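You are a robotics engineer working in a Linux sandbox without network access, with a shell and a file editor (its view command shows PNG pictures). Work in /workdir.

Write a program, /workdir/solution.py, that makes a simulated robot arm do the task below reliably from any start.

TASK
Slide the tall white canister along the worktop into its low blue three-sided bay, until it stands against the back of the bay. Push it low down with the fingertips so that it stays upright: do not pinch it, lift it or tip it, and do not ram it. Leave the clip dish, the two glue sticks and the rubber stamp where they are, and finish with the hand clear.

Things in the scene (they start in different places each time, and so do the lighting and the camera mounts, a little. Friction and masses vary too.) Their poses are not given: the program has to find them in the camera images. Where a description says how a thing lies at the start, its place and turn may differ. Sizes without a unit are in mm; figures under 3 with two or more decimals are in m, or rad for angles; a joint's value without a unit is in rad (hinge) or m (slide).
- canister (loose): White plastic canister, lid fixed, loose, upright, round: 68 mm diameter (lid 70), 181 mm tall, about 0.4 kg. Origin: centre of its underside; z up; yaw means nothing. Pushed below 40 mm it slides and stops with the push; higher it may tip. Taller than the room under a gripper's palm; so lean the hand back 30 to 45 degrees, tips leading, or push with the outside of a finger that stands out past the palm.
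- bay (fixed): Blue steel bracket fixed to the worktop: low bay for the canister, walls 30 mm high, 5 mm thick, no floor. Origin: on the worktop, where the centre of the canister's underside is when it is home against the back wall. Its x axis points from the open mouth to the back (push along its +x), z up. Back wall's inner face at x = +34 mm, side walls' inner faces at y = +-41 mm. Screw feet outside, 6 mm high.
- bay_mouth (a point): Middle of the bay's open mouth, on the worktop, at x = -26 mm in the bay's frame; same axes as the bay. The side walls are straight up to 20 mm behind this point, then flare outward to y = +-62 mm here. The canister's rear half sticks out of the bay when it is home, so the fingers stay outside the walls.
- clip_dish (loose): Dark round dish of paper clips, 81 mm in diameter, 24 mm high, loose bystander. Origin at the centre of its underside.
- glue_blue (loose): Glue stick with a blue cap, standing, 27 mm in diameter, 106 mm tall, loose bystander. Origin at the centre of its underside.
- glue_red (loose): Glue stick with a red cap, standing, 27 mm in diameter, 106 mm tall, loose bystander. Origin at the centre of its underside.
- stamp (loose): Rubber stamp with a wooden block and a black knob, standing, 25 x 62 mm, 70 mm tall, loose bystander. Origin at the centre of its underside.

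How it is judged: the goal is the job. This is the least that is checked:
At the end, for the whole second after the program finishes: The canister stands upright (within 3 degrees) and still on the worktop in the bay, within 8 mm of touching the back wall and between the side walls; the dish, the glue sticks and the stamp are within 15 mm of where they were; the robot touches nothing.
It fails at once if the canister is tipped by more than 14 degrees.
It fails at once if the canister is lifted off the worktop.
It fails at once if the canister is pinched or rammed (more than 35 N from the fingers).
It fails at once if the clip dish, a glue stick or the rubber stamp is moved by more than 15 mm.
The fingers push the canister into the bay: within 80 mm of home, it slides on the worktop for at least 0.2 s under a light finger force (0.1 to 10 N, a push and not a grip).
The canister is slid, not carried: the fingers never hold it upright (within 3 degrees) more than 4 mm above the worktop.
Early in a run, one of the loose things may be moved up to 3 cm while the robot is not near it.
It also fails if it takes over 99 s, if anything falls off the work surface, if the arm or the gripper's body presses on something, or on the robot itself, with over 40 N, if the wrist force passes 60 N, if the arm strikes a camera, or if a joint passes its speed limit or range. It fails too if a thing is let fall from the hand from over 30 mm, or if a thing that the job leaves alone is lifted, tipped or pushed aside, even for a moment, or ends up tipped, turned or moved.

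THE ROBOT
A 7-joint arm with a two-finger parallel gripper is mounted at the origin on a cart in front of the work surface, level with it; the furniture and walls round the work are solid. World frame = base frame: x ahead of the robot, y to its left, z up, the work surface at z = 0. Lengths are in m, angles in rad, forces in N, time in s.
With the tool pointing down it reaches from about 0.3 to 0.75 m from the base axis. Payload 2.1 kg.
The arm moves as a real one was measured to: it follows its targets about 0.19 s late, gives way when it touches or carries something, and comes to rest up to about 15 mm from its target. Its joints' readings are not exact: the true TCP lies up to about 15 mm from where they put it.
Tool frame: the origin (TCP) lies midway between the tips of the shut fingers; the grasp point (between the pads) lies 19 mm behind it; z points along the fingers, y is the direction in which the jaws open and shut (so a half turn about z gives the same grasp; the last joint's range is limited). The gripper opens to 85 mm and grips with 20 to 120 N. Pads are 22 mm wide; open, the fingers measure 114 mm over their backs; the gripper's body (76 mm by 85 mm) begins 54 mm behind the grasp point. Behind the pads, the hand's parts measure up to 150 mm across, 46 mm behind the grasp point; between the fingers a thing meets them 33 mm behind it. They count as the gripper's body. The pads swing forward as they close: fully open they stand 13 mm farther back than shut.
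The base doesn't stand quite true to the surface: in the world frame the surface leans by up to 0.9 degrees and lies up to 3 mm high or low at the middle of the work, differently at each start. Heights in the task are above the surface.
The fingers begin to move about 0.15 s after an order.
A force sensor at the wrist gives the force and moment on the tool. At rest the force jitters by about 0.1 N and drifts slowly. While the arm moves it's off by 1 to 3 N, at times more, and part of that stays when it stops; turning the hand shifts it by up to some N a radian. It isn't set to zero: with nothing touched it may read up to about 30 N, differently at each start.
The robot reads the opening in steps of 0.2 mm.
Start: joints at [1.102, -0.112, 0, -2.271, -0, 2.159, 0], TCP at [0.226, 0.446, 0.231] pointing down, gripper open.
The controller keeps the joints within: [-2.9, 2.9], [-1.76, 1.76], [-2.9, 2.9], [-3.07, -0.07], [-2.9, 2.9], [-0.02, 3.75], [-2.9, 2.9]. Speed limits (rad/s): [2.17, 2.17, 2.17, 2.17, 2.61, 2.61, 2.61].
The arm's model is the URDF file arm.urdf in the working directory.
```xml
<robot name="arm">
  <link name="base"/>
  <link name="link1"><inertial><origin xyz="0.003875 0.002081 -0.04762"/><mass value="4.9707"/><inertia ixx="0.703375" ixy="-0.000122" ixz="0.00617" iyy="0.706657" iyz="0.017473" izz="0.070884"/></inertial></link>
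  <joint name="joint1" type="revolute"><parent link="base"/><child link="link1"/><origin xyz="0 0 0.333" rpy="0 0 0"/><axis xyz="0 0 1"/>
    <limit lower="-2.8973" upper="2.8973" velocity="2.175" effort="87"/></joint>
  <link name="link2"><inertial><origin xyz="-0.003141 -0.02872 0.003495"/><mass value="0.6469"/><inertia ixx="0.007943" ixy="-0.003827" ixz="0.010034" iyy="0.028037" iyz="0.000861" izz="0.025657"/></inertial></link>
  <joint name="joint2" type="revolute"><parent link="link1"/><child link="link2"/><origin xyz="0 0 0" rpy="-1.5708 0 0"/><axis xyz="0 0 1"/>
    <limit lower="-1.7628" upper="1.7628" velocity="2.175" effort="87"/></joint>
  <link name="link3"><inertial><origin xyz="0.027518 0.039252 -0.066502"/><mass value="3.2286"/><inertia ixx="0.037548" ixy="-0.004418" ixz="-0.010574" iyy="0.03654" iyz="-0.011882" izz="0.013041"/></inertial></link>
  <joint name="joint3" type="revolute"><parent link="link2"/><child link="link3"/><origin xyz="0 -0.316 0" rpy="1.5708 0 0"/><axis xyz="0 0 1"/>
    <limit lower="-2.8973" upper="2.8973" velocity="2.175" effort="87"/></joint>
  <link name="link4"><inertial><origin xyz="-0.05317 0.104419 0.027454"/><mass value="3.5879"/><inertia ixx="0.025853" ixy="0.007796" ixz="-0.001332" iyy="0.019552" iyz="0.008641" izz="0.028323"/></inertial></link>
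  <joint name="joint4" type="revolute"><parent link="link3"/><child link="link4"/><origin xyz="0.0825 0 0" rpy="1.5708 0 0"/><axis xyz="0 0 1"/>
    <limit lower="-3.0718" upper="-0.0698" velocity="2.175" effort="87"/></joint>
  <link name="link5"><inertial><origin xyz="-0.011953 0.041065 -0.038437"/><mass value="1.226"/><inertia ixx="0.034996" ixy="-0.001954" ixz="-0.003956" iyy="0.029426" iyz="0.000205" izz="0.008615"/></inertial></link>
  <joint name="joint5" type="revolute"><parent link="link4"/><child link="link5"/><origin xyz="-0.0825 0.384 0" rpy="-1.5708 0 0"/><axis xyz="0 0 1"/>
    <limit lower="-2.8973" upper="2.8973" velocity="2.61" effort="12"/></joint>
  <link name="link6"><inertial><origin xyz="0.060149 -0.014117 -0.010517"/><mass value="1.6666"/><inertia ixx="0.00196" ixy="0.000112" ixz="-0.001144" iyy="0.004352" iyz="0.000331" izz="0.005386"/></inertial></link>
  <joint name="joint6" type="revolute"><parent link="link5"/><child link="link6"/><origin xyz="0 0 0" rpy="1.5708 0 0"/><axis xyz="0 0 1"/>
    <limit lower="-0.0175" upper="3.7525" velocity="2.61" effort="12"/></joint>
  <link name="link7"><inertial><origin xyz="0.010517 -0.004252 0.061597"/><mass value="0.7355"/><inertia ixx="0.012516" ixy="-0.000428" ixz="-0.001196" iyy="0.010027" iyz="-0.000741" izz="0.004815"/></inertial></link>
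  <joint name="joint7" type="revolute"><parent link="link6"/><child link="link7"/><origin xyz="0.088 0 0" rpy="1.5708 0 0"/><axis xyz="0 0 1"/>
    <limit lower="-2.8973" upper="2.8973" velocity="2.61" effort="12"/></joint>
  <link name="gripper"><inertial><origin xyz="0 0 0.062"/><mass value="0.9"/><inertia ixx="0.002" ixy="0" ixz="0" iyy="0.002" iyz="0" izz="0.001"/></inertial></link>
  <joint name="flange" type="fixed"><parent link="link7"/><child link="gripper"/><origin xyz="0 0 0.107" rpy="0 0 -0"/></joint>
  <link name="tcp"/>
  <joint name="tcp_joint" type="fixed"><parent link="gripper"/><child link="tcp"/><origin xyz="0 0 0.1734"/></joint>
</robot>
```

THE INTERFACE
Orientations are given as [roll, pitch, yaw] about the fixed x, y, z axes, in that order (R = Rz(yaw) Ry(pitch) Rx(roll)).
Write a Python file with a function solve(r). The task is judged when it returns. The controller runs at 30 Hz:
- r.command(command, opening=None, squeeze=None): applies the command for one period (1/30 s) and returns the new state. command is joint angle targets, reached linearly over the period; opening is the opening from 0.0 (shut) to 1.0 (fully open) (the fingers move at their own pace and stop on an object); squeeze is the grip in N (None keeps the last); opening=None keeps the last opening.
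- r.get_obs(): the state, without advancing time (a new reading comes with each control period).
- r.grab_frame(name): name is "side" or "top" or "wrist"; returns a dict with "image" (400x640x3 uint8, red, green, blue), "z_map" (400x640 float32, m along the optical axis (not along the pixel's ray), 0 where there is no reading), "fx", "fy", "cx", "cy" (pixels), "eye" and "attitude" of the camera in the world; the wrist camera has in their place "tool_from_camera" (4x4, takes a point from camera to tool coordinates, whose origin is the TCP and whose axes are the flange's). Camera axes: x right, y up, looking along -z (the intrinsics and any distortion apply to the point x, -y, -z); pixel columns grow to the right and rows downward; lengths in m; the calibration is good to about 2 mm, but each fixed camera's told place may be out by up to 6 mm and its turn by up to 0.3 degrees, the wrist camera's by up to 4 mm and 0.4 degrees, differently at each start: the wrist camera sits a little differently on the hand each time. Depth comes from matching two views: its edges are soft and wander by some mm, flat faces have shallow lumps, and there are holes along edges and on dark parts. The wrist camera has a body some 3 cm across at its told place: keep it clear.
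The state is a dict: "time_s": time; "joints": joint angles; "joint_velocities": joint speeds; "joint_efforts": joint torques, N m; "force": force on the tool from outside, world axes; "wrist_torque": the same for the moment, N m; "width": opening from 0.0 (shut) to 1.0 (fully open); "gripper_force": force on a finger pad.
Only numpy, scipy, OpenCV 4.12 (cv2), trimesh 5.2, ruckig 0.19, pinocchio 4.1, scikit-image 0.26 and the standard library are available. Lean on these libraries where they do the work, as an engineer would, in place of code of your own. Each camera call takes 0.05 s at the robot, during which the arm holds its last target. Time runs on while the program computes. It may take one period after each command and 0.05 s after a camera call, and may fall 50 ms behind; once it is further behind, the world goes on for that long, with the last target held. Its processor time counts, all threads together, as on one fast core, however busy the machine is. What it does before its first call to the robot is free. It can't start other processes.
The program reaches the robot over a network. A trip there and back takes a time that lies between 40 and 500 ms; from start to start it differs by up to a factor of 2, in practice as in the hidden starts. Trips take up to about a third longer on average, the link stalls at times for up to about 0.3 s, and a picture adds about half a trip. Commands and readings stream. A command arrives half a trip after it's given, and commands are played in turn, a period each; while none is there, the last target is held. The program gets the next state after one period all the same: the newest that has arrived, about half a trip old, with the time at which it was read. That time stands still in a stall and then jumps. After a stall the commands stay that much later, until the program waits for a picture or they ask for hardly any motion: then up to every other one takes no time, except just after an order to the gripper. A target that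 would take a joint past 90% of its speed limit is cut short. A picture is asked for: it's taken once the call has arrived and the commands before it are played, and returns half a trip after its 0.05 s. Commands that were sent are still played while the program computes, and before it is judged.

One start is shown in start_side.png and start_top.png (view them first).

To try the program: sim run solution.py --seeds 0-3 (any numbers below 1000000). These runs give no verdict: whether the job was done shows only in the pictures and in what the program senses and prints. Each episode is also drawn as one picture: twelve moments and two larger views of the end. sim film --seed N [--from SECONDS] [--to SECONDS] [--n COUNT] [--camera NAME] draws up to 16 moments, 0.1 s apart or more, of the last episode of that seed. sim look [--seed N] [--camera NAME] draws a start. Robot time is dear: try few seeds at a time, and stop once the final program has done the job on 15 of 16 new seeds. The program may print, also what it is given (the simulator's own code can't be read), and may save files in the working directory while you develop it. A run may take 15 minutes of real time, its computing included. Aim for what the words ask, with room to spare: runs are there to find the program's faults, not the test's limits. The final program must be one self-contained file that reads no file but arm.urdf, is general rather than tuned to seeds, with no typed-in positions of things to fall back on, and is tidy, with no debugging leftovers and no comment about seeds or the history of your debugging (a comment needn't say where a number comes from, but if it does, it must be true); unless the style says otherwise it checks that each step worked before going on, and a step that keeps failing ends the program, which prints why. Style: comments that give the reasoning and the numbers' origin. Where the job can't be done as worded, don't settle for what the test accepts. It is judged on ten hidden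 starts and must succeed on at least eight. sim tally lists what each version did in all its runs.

View /workdir/start_side.png

View /workdir/start_top.png

```bash
cd /workdir; ls -la; sim --help; nproc; python3 -V
```

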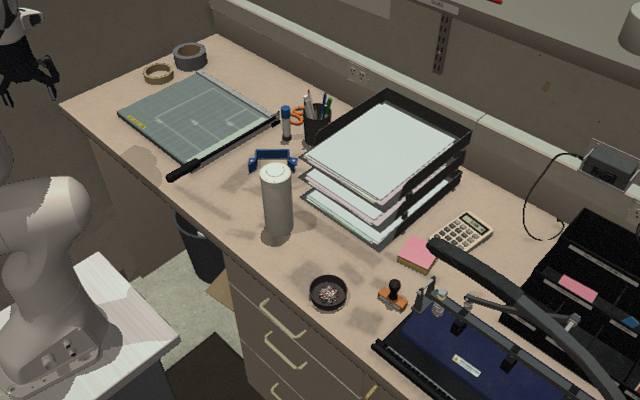

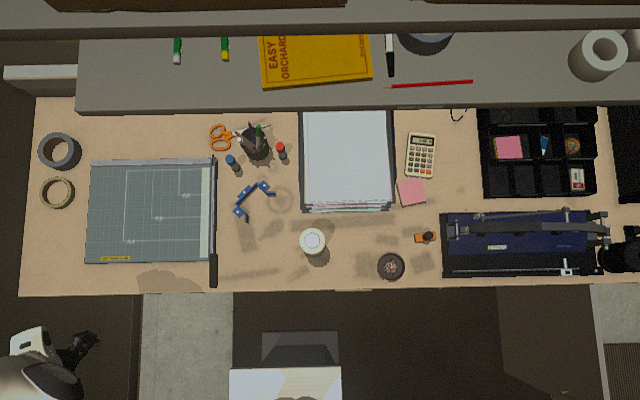

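```text
total 876
drwxr-xr-x  3 agent agent   4096 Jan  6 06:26 .
drwxr-xr-x 23 root  root    4096 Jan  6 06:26 ..
-rw-r--r--  1 agent agent   3563 Jan  1  1970 arm.urdf
drwxr-xr-x  2 agent agent   4096 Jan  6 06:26 pics
-rw-r--r--  1 agent agent 424070 Jan  1  1970 start_side.png
-rw-r--r--  1 agent agent 452490 Jan  1  1970 start_top.png
usage: sim [-h] {run,look,film,tally} ...

positional arguments:
  {run,look,film,tally}

options:
  -h, --help            show this help message and exit
4
Python 3.13.15
```

```bash
cd /workdir; for c in run look film tally; do sim $c --help; done; for s in 0 1 2 3 4 5; do sim look --seed $s --camera top; done; ls pics
```

```text
usage: sim run [-h] [--seeds SEEDS] [--film] program

positional arguments:
  program

options:
  -h, --help     show this help message and exit
  --seeds SEEDS
  --film
usage: sim look [-h] [--seed SEED] [--camera CAMERA]

options:
  -h, --help       show this help message and exit
  --seed SEED
  --camera CAMERA
usage: sim film [-h] [--seed SEED] [--from START] [--to STOP] [--n N]
                [--camera CAMERA]

options:
  -h, --help       show this help message and exit
  --seed SEED
  --from START
  --to STOP
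  --n N
  --camera CAMERA
usage: sim tally [-h] [program]

positional arguments:
  program

options:
  -h, --help  show this help message and exit
picture: /workdir/pics/look_1.png
picture: /workdir/pics/look_2.png
picture: /workdir/pics/look_3.png
picture: /workdir/pics/look_4.png
picture: /workdir/pics/look_5.png
picture: /workdir/pics/look_6.png
look_1.png
look_2.png
look_3.png
look_4.png
look_5.png
look_6.png
```

```bash
cd /workdir; for s in 6 7 8 9 10 11; do sim look --seed $s --camera top; done; python3 -c "
import cv2,numpy as np
ims=[cv2.imread(f'pics/look_{i}.png') for i in range(1,13)]
print(ims[0].shape)
ims=[cv2.resize(i[80:320,160:480],None,fx=1.5,fy=1.5,interpolation=cv2.INTER_CUBIC) for i in ims]
cv2.imwrite('m.png',np.vstack([np.hstack(ims[i:i+4]) for i in (0,4,8)]))"
```

View /workdir/m.png

```text
picture: /workdir/pics/look_7.png
picture: /workdir/pics/look_8.png
picture: /workdir/pics/look_9.png
picture: /workdir/pics/look_10.png
picture: /workdir/pics/look_11.png
picture: /workdir/pics/look_12.png
(400, 640, 3)
```

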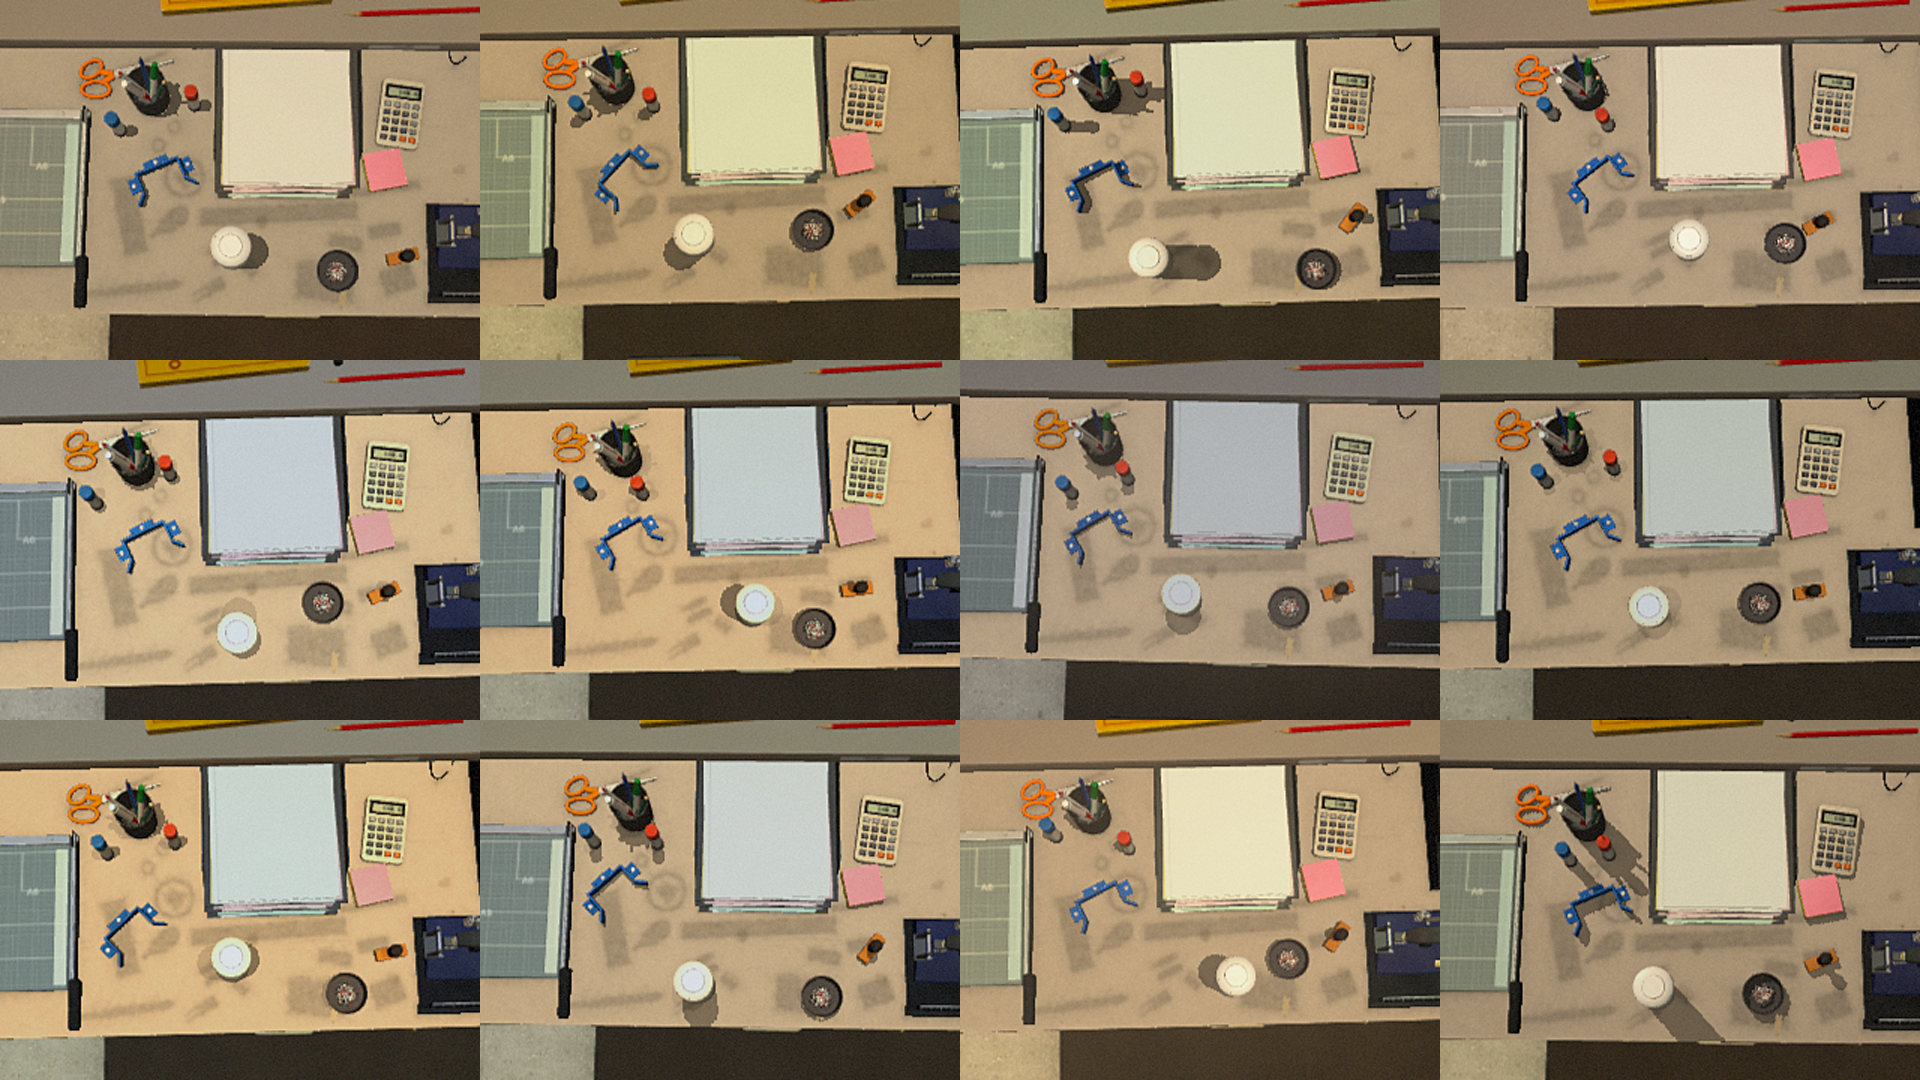

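```bash
cd /workdir; mkdir -p data; cat > grab.py <<'E'
import pickle,time,numpy as np
def solve(r):
    o=r.get_obs(); print(o)
    d={'obs':o}
    for n in ('top','side','wrist'):
        d[n]=r.grab_frame(n); print(n,r.get_obs()['time_s'],{k:v for k,v in d[n].items() if k not in('image','z_map')})
    d['top2']=r.grab_frame('top')
    pickle.dump(d,open(f'data/g{int(time.time()*1000)}.pkl','wb'))
E
sim run grab.py --seeds 5,10,2; ls data pics
```

```text
seed 5: ran (2.98 s)
  peaks (forces smoothed over 0.04 s; joint_speed as a share of its limit): {'wrist_N': 0.08, 'joint_speed': 0.0}
  printed:
    {'time_s': 0.0, 'joints': array([ 1.10201409e+00, -1.12691811e-01, -2.89379545e-06, -2.27020128e+00,
            1.52924945e-05,  2.15948037e+00, -4.29464336e-05]), 'joint_velocities': array([-0.00102354, -0.00179178,  0.00051   ,  0.0002701 ,  0.00104337,
           -0.00163335, -0.00102191]), 'joint_efforts': array([-1.50785071e-01, -2.60965413e+01, -3.04310682e-01,  2.20513302e+01,
            5.70239201e-01,  2.31819914e+00,  9.41911106e-03]), 'force': array([  3.77674606, -19.06371478,  -3.7011367 ]), 'wrist_torque': array([-1.12987363, -0.37860227,  0.8189229 ]), 'gripper_force': 0.0, 'width': 0.9992740046838406}
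    top 0.2917 {'fx': 452.1155766352511, 'fy': 452.1155766352511, 'cx': 324.647881487671, 'cy': 203.8430991719893, 'eye': array([ 0.38892739, -0.14173004,  1.3565759 ]), 'attitude': array([ 0.16233994,  0.01184253, -1.59049666])}
    side 0.7083 {'fx': 548.5233581775268, 'fy': 548.5233581775268, 'cx': 315.2021516798909, 'cy': 198.31913302226843, 'eye': array([-0.06241855, -0.80609414,  0.94810009]), 'attitude': array([ 0.80791   ,  0.02545664, -0.78437373])}
    wrist 1.1333 {'fx': 412.2685736102487, 'fy': 412.2685736102487, 'cx': 323.69962817818043, 'cy': 199.35459492738644, 'tool_from_camera': array([[ 3.55694387e-04, -9.64575851e-01, -2.63805422e-01,
            -6.69103142e-02],
           [-9.99999812e-01, -2.11459580e-04, -5.75141765e-04,
            -5.82701040e-03],
           [ 4.98983674e-04,  2.63805577e-01, -9.64575745e-01,
            -1.41586382e-01],
           [ 0.00000000e+00,  0.00000000e+00,  0.00000000e+00,
             1.00000000e+00]])}
seed 10: ran (3.07 s)
  peaks (forces smoothed over 0.04 s; joint_speed as a share of its limit): {'wrist_N': 0.09, 'joint_speed': 0.0}
  printed:
    {'time_s': 0.0, 'joints': array([ 1.10200362e+00, -1.12637270e-01,  6.11029591e-06, -2.27015122e+00,
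            1.73689006e-05,  2.15949657e+00, -1.93308752e-05]), 'joint_velocities': array([ 1.06616000e-03, -5.84998977e-04,  3.62684538e-04,  2.21240791e-04,
           -4.25065485e-05, -1.30207765e-03, -7.65279295e-04]), 'joint_efforts': array([-3.11341230e-01, -2.58151418e+01, -4.81090011e-01,  2.21499843e+01,
            5.77998672e-01,  2.34459178e+00,  2.25141599e-03]), 'force': array([ 5.35239135, 27.96798652, 16.29891042]), 'wrist_torque': array([-1.09659909, -0.12715054,  0.57331505]), 'gripper_force': 0.0, 'width': 0.9992740046838406}
    top 0.3083 {'fx': 452.1155766352511, 'fy': 452.1155766352511, 'cx': 324.647881487671, 'cy': 203.8430991719893, 'eye': array([ 0.41505901, -0.13571655,  1.36470934]), 'attitude': array([ 0.13833535, -0.0046375 , -1.59990855])}
    side 0.7417 {'fx': 548.5233581775268, 'fy': 548.5233581775268, 'cx': 315.2021516798909, 'cy': 198.31913302226843, 'eye': array([-0.06692063, -0.77377246,  0.95297556]), 'attitude': array([ 0.79754212, -0.00605465, -0.78397444])}
    wrist 1.2 {'fx': 412.2685736102487, 'fy': 412.2685736102487, 'cx': 323.69962817818043, 'cy': 199.35459492738644, 'tool_from_camera': array([[ 3.55694387e-04, -9.64575851e-01, -2.63805422e-01,
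            -6.69165580e-02],
           [-9.99999812e-01, -2.11459580e-04, -5.75141765e-04,
            -5.83187685e-03],
           [ 4.98983674e-04,  2.63805577e-01, -9.64575745e-01,
            -1.41581566e-01],
           [ 0.00000000e+00,  0.00000000e+00,  0.00000000e+00,
             1.00000000e+00]])}
seed 2: ran (3.63 s)
  peaks (forces smoothed over 0.04 s; joint_speed as a share of its limit): {'wrist_N': 0.09, 'joint_speed': 0.0}
  printed:
    {'time_s': 0.0, 'joints': array([ 1.10203440e+00, -1.12667797e-01, -1.13288122e-05, -2.27016456e+00,
           -1.84375600e-05,  2.15954085e+00,  5.51566280e-06]), 'joint_velocities': array([ 0.00106624,  0.00076032,  0.00134694, -0.00092359,  0.00084023,
            0.00010529,  0.00041735]), 'joint_efforts': array([-5.51996931e-02, -2.60702671e+01, -1.99633826e-01,  2.20662787e+01,
            5.74448984e-01,  2.32119959e+00,  2.31903657e-03]), 'force': array([ -0.62122373,  -5.93496681, -23.24169109]), 'wrist_torque': array([ 0.23545935,  0.30640066, -0.08645312]), 'gripper_force': 0.0, 'width': 0.9992740046838406}
    top 0.4083 {'fx': 452.1155766352511, 'fy': 452.1155766352511, 'cx': 324.647881487671, 'cy': 203.8430991719893, 'eye': array([ 0.39462331, -0.14429956,  1.35845987]), 'attitude': array([ 0.15337607,  0.01768087, -1.59992054])}
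    side 0.9833 {'fx': 548.5233581775268, 'fy': 548.5233581775268, 'cx': 315.2021516798909, 'cy': 198.31913302226843, 'eye': array([-0.07109801, -0.79868482,  0.95734073]), 'attitude': array([ 0.81969761,  0.02102599, -0.80830885])}
    wrist 1.575 {'fx': 412.2685736102487, 'fy': 412.2685736102487, 'cx': 323.69962817818043, 'cy': 199.35459492738644, 'tool_from_camera': array([[ 3.55694387e-04, -9.64575851e-01, -2.63805422e-01,
            -6.69107057e-02],
           [-9.99999812e-01, -2.11459580e-04, -5.75141765e-04,
            -5.82443143e-03],
           [ 4.98983674e-04,  2.63805577e-01, -9.64575745e-01,
            -1.41589643e-01],
           [ 0.00000000e+00,  0.00000000e+00,  0.00000000e+00,
             1.00000000e+00]])}
3 run
data:
g1799216849211.pkl
g1799216849319.pkl
g1799216849534.pkl

pics:
look_1.png
look_10.png
look_11.png
look_12.png
look_2.png
look_3.png
look_4.png
look_5.png
look_6.png
look_7.png
look_8.png
look_9.png
```

```bash
cd /workdir; cat > v1.py <<'E'
import pickle,glob,numpy as np,cv2
from scipy.spatial.transform import Rotation as Ro
def cloud(f):
    z=f['z_map'];v,u=np.mgrid[:400,:640]
    P=np.stack([(u-f['cx'])/f['fx']*z,-(v-f['cy'])/f['fy']*z,-z],-1)
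    return P@Ro.from_euler('xyz',f['attitude']).as_matrix().T+f['eye']
rows=[]
for fn in sorted(glob.glob('data/g*.pkl')):
    d=pickle.load(open(fn,'rb'));row=[]
    for n in('top','side'):
        P=cloud(d[n]);ok=d[n]['z_map']>0
        h=cv2.applyColorMap(np.clip((P[...,2]+.02)/.24*255,0,255).astype(np.uint8),cv2.COLORMAP_TURBO);h[~ok]=0
        row.append(h)
    row.append(d['wrist']['image'][...,::-1])
    rows.append(np.hstack(row))
cv2.imwrite('m.png',np.vstack(rows))
# ortho
d=pickle.load(open(sorted(glob.glob('data/g*.pkl'))[0],'rb'))
out=[]
for n in('top','side'):
    P=cloud(d[n]);ok=(d[n]['z_map']>0)&(P[...,2]<.3)&(P[...,2]>-.05);p=P[ok];c=d[n]['image'][ok]
    im=np.zeros((700,900,3),np.uint8)
    for i in np.argsort(p[:,2]):
        cv2.circle(im,(int((.45-p[i,1])*1000),int((.9-p[i,0])*1000)),2,tuple(int(x) for x in c[i][::-1]),-1)
    for k in range(0,900,100):
        cv2.line(im,(k+50,0),(k+50,700),(0,255,0));cv2.putText(im,f'{.4-k/1000:.1f}',(k+50,690),0,.5,(0,255,255));cv2.line(im,(0,k),(900,k),(0,255,0));cv2.putText(im,f'{.9-k/1000:.1f}',(0,k),0,.5,(0,255,255))
    out.append(im)
cv2.imwrite('m2.png',np.hstack(out))
E
python3 v1.py
```

View /workdir/m.png

View /workdir/m2.png

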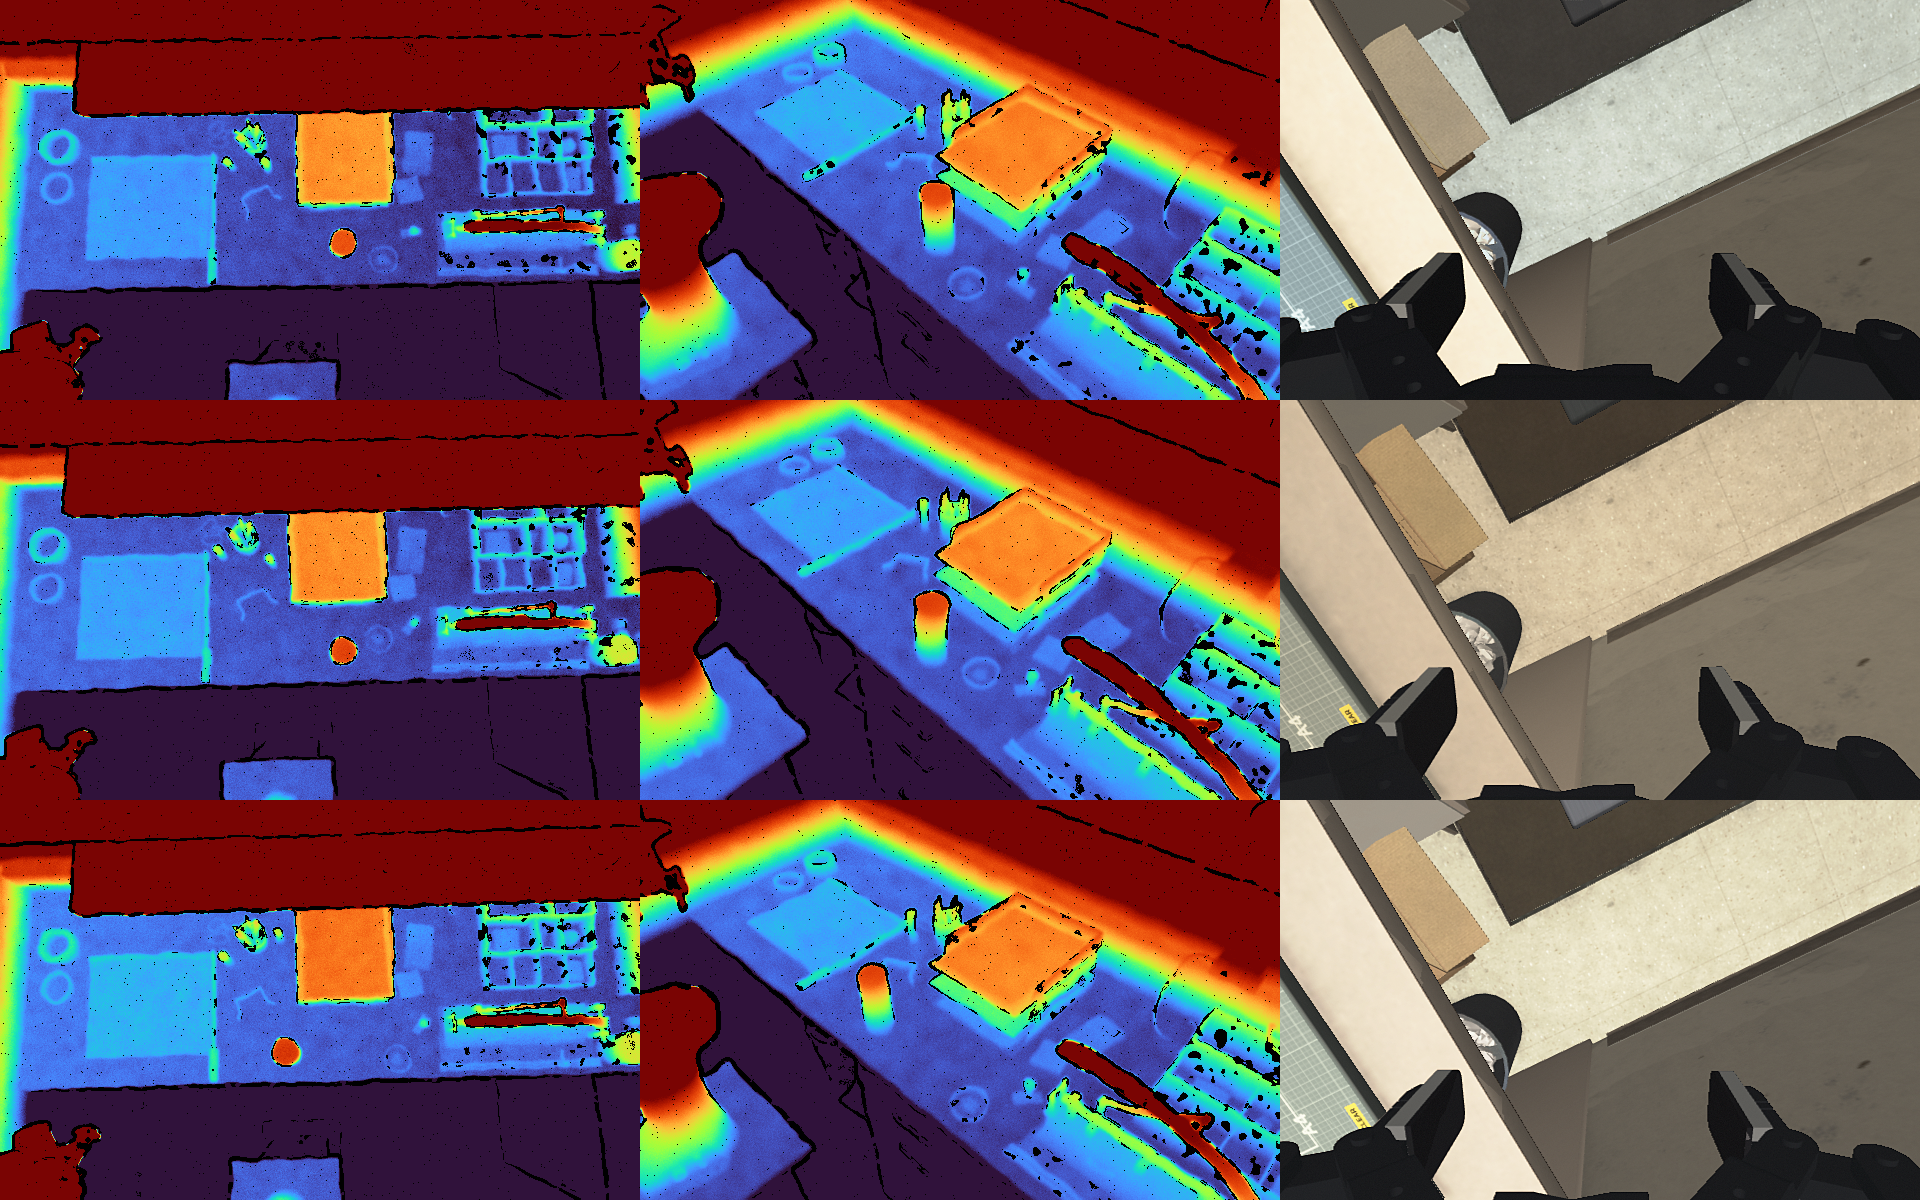

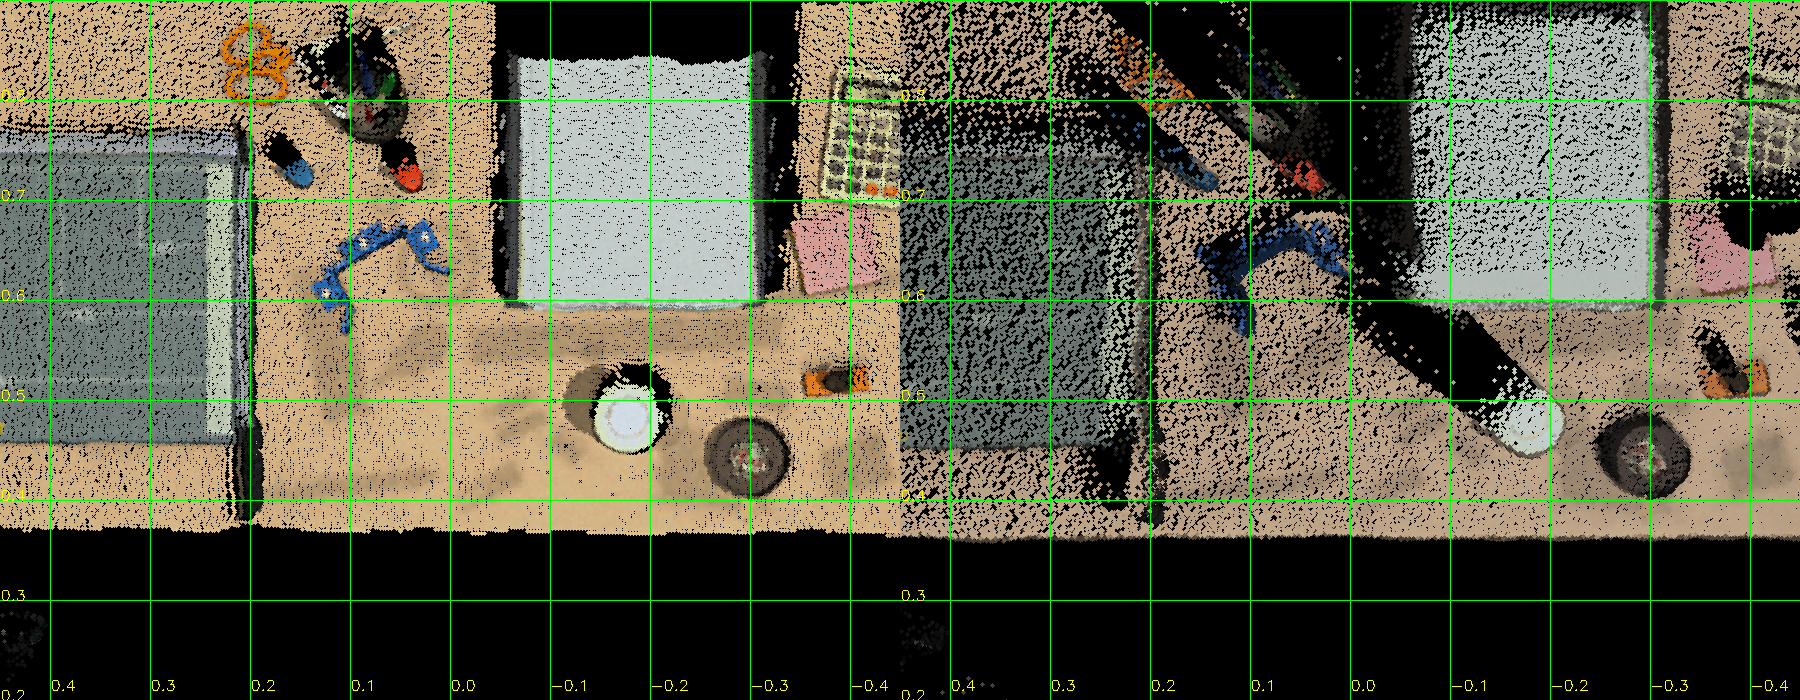

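```bash
cd /workdir; cat > v2.py <<'E'
exec(open('v1.py').read().split('rows=[]')[0])
d=pickle.load(open(sorted(glob.glob('data/g*.pkl'))[0],'rb'))
im=np.zeros((700,1100,3),np.uint8)
p=np.vstack([cloud(d[n])[d[n]['z_map']>0] for n in('top','side')]);p=p[(p[:,2]>-.03)&(p[:,2]<.6)]
col=cv2.applyColorMap(np.clip(p[:,2]/.6*255,0,255).astype(np.uint8)[:,None],cv2.COLORMAP_TURBO)[:,0]
for i in np.argsort(p[:,2]): cv2.circle(im,(int((.8-p[i,1])*600),int((1.1-p[i,0])*600)),1,tuple(int(x) for x in col[i]),-1)
for k in range(0,1100,60):
    cv2.line(im,(k,0),(k,700),(90,90,90));cv2.putText(im,f'{.8-k/600:.1f}',(k,690),0,.5,(0,255,255));cv2.line(im,(0,k),(1100,k),(90,90,90));cv2.putText(im,f'{1.1-k/600:.1f}',(0,k),0,.5,(0,255,255))
b=cv2.resize(d['top']['image'][170:240,225:295,::-1],(700,700),interpolation=cv2.INTER_NEAREST)
cv2.imwrite('m.png',np.hstack([im,b]))
for fn in sorted(glob.glob('data/g*.pkl')):
  d=pickle.load(open(fn,'rb'))
  for n in('top','side'):
    p=cloud(d[n])[d[n]['z_map']>0];p=p[(abs(p[:,2])<.03)&(p[:,0]>.38)&(p[:,0]<.8)&(p[:,1]>-.4)&(p[:,1]<.2)]
    A=np.c_[p[:,:2]-[.5,0],np.ones(len(p))];k=np.ones(len(p),bool)
    for t in(.01,.006,.004,.004): c=np.linalg.lstsq(A[k],p[k,2],rcond=None)[0];k=abs(A@c-p[:,2])<t
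    print(n,c.round(4),(A@c-p[:,2])[k].std(),k.mean())
  z=d['wrist']['z_map'];print(z[z>0].min(),(z[300:]>0).mean(), z[265:300,150:185:4][::8])
E
python3 v2.py
```

View /workdir/m.png

```text
top [ 0.0009  0.0104 -0.0012] 0.0021110006564738692 0.6928121187474583
side [0.0107 0.0133 0.0038] 0.002015530185104979 0.6651845060738024
0.059212692 0.892328125 [[0.12654303 0.12624165 0.12592289 0.12741157 0.12726082 0.
  0.13276148 0.1367358  0.14796433]
 [0.12077808 0.12144028 0.         0.         0.12706909 0.13015383
  0.13263838 0.13577765 0.        ]
 [0.11553779 0.11899357 0.12082376 0.12350633 0.12782726 0.13119109
  0.13416572 0.13744009 0.16509996]
 [0.11653345 0.11928165 0.12158337 0.12478292 0.12905735 0.13113128
  0.13411781 0.13961712 0.14560004]
 [0.11615627 0.11847392 0.12009797 0.12403335 0.12705328 0.12952417
  0.13522787 0.13822465 0.14248249]]
top [-0.0096  0.0099  0.0026] 0.002091906126321237 0.6880918799113439
side [-0.0038  0.0066  0.0038] 0.0019790200827622204 0.6775590375429669
0.06903245 0.90621875 [[0.         0.         0.         0.         0.         0.38289112
  0.39147198 0.39041644 0.3913094 ]
 [0.13319343 0.13230455 0.13272004 0.13409752 0.13749202 0.14003643
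  0.         0.39230955 0.39250755]
 [0.12782745 0.         0.1305699  0.13194527 0.13660495 0.13956814
  0.         0.39412743 0.39371616]
 [0.12438538 0.12639311 0.1286617  0.13357465 0.1360748  0.13941823
  0.18103544 0.39548922 0.3972163 ]
 [0.12432323 0.12611595 0.13066712 0.13406885 0.13791658 0.14007764
  0.17713958 0.39584452 0.39740276]]
top [0.0058 0.0109 0.0078] 0.0020924167418583236 0.7111344537815126
side [0.0093 0.0119 0.0023] 0.0019828748119949313 0.6839795826990239
0.07020465 0.917203125 [[0.39115903 0.39191562 0.39134517 0.39040047 0.39023975 0.38945907
  0.         0.39028212 0.39049906]
 [0.         0.         0.13489693 0.13410187 0.13325845 0.13268682
  0.13512681 0.14884305 0.37815896]
 [0.12762518 0.12954862 0.1284706  0.12855043 0.12904863 0.12974647
  0.13395464 0.13679071 0.19682081]
 [0.12339821 0.12385284 0.12416043 0.12436506 0.1285321  0.13118558
  0.13546765 0.13882759 0.        ]
 [0.11972252 0.11928764 0.12140595 0.         0.12801345 0.13019876
  0.13550583 0.1396068  0.15248601]]
```

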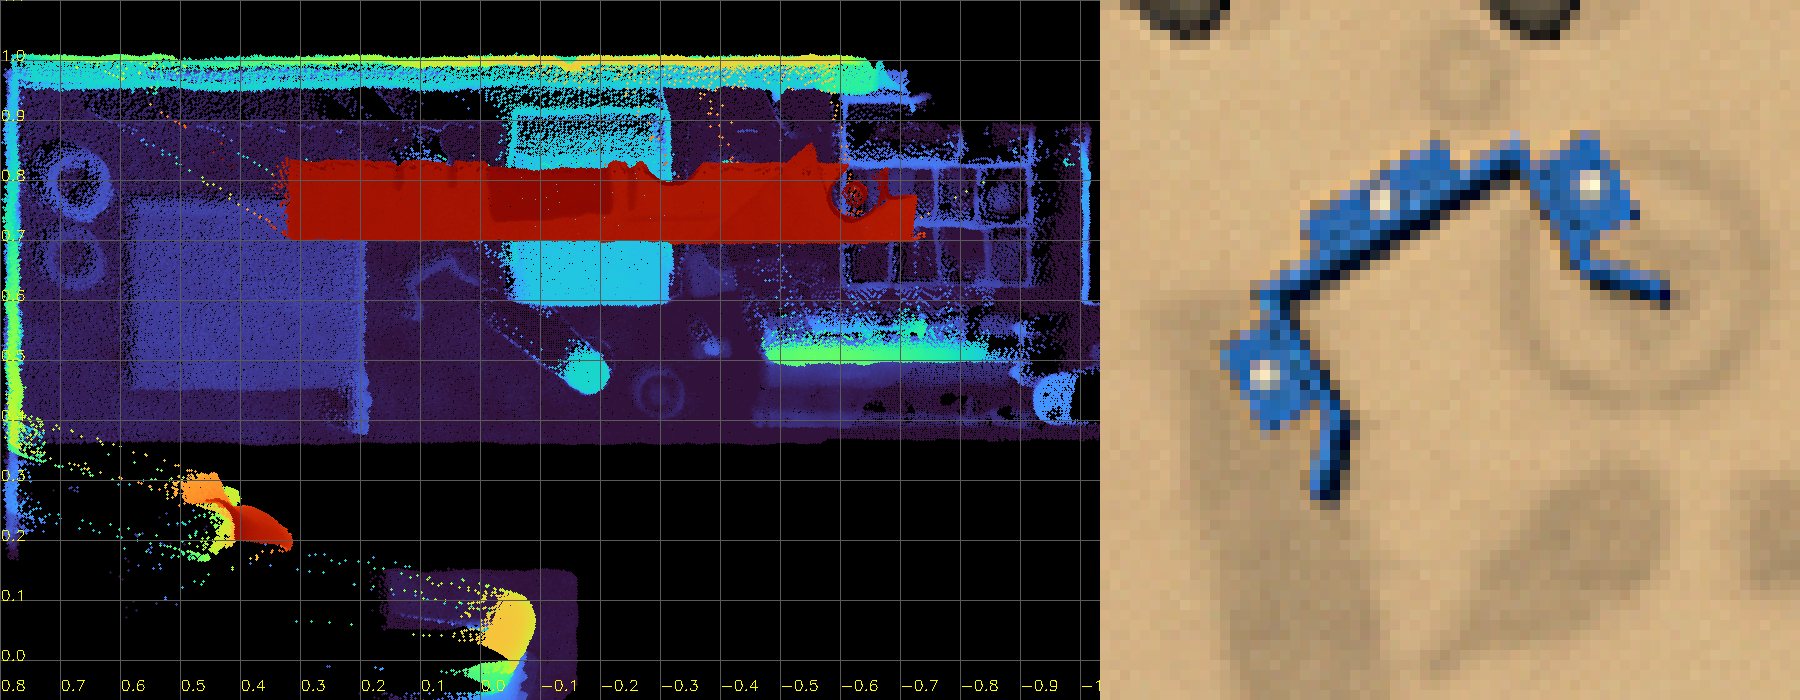

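```bash
cd /workdir; cat > explore.py <<'E'
import pickle,numpy as np,pinocchio as pin
M=pin.buildModelFromUrdf('arm.urdf');D=M.createData();F=M.getFrameId('tcp')
def fk(q):
    pin.framesForwardKinematics(M,D,q);return D.oMf[F].homogeneous.copy()
def pose(p,yaw,lean):
    d=np.array([np.cos(yaw),np.sin(yaw),0]);z=np.sin(lean)*d-[0,0,np.cos(lean)];x=np.cos(lean)*d+[0,0,np.sin(lean)]
    T=np.eye(4);T[:3,:3]=np.c_[x,np.cross(z,x),z];T[:3,3]=p;return T
def ik(T,q):
    q=q.copy()
    for i in range(60):
        C=fk(q);e=np.r_[T[:3,3]-C[:3,3],pin.log3(T[:3,:3]@C[:3,:3].T)]
        if abs(e).max()<1e-5:break
        J=pin.computeFrameJacobian(M,D,q,F,pin.LOCAL_WORLD_ALIGNED)
        dq=J.T@np.linalg.solve(J@J.T+1e-4*np.eye(6),e);q+=dq*min(1,.2/abs(dq).max())
    return q
def solve(r):
    log=[];shots={};S={'q':r.get_obs()['joints']}
    def cmd(q,**k):
        o=r.command(q,**k);S['q']=q;log.append((q,o))
    def mj(q,T):
        a=S['q'];n=int(T*30)
        for i in range(1,n+1):s=i/n;cmd(a+(q-a)*(3*s*s-2*s**3),opening=.47)
    def ml(a,b,T):
        n=int(T*30)
        for i in range(1,n+1):
            s=i/n;v=np.array(a)+(np.array(b)-a)*s;cmd(ik(pose(v[:3],v[3],v[4]),S['q']))
    def hold(T):
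        for i in range(int(T*30)):cmd(S['q'])
    def shot(k,names):
        hold(1);shots[k]={n:r.grab_frame(n) for n in names};hold(.2);shots[k]['obs']=r.get_obs()
        print(k,S['q'].round(2),((fk(shots[k]['obs']['joints'])-fk(S['q']))[:3,3]*1000).round(1),(shots[k]['obs']['joints']-S['q']).round(4),shots[k]['obs']['force'].round(1))
    L=np.radians(40)
    A=[.45,.2,.3,0,0];mj(ik(pose(A[:3],0,0),S['q']),2.5)
    B=[.59,.07,.15,0,0];ml(A,B,2.5);shot('over',['wrist'])
    C=[.50,.02,.12,.5,L];ml(B,C,3);shot('lean',['wrist','top','side'])
    E=[.50,.02,.04,.5,L];ml(C,E,2);shot('low',['wrist','top','side'])
    G=[.585,.045,.04,.5,L];ml(E,G,3.5);shot('in',['wrist','top','side'])
    ml(G,E,3.5);shot('back',['wrist'])
    H=[.50,.02,.30,.5,L];ml(E,H,3);I=[.46,-.1,.30,1.2,L];ml(H,I,4);shot('hi',['wrist','top']);ml(I,H,5);shot('hi2',['wrist'])
    pickle.dump((log,shots),open('data/ex.pkl','wb'))
E
sim run explore.py --seeds 5
```

```text
seed 5: ran (44.93 s, 0.05 s of it while the program computed)
  peaks (forces smoothed over 0.04 s; joint_speed as a share of its limit): {'wrist_N': 0.71, 'joint_speed': 0.64}
  printed:
    over [ 0.53  0.28 -0.44 -2.02  0.16  2.27  0.01] [-5.1 -1.8  2.8] [ 0.0022 -0.0164  0.0009 -0.0126 -0.0244 -0.0062  0.0245] [  5.4 -19.5  -3.8]
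    lean [ 0.45 -0.04 -0.41 -2.62  1.86  2.85 -2.24] [ 3.9 -3.7 -2.7] [ 0.0054  0.0204  0.0033  0.0173 -0.0232  0.0224  0.0328] [  3.3 -20.1  -3.9]
    low [ 0.43  0.22 -0.43 -2.55  2.17  2.68 -2.54] [-4.3  2.7  3.2] [ 0.0073 -0.0192  0.0053 -0.0087 -0.0251  0.0247  0.0306] [  3.  -20.2  -3.5]
    in [ 0.44  0.39 -0.37 -2.3   2.07  2.72 -2.34] [-1.3  0.5  5.6] [ 0.0014 -0.018  -0.0077 -0.0158  0.0218 -0.0158 -0.0313] [  2.9 -20.3  -3.6]
    back [ 0.43  0.22 -0.43 -2.55  2.17  2.68 -2.54] [ 2.5 -0.3 -4.1] [ 0.0072  0.0189  0.0057  0.0201 -0.0222  0.0242  0.0343] [  3.1 -19.9  -3.7]
    hi [ 0.13 -0.25 -0.65 -2.3   0.58  1.93 -1.95] [3.5 3.  0.9] [-0.0102 -0.0147  0.0177 -0.0206  0.018   0.032   0.0115] [  2.8 -21.1  -3.7]
    hi2 [ 0.09 -0.51 -0.11 -2.7   0.73  2.72 -1.12] [ 4.4  0.8 -0.8] [ 0.011   0.0214 -0.0157  0.0223 -0.017  -0.0162 -0.0092] [  2.5 -20.3  -3.7]
seed 5 drawn, picture: /workdir/pics/film_4_5.png
1 run
```

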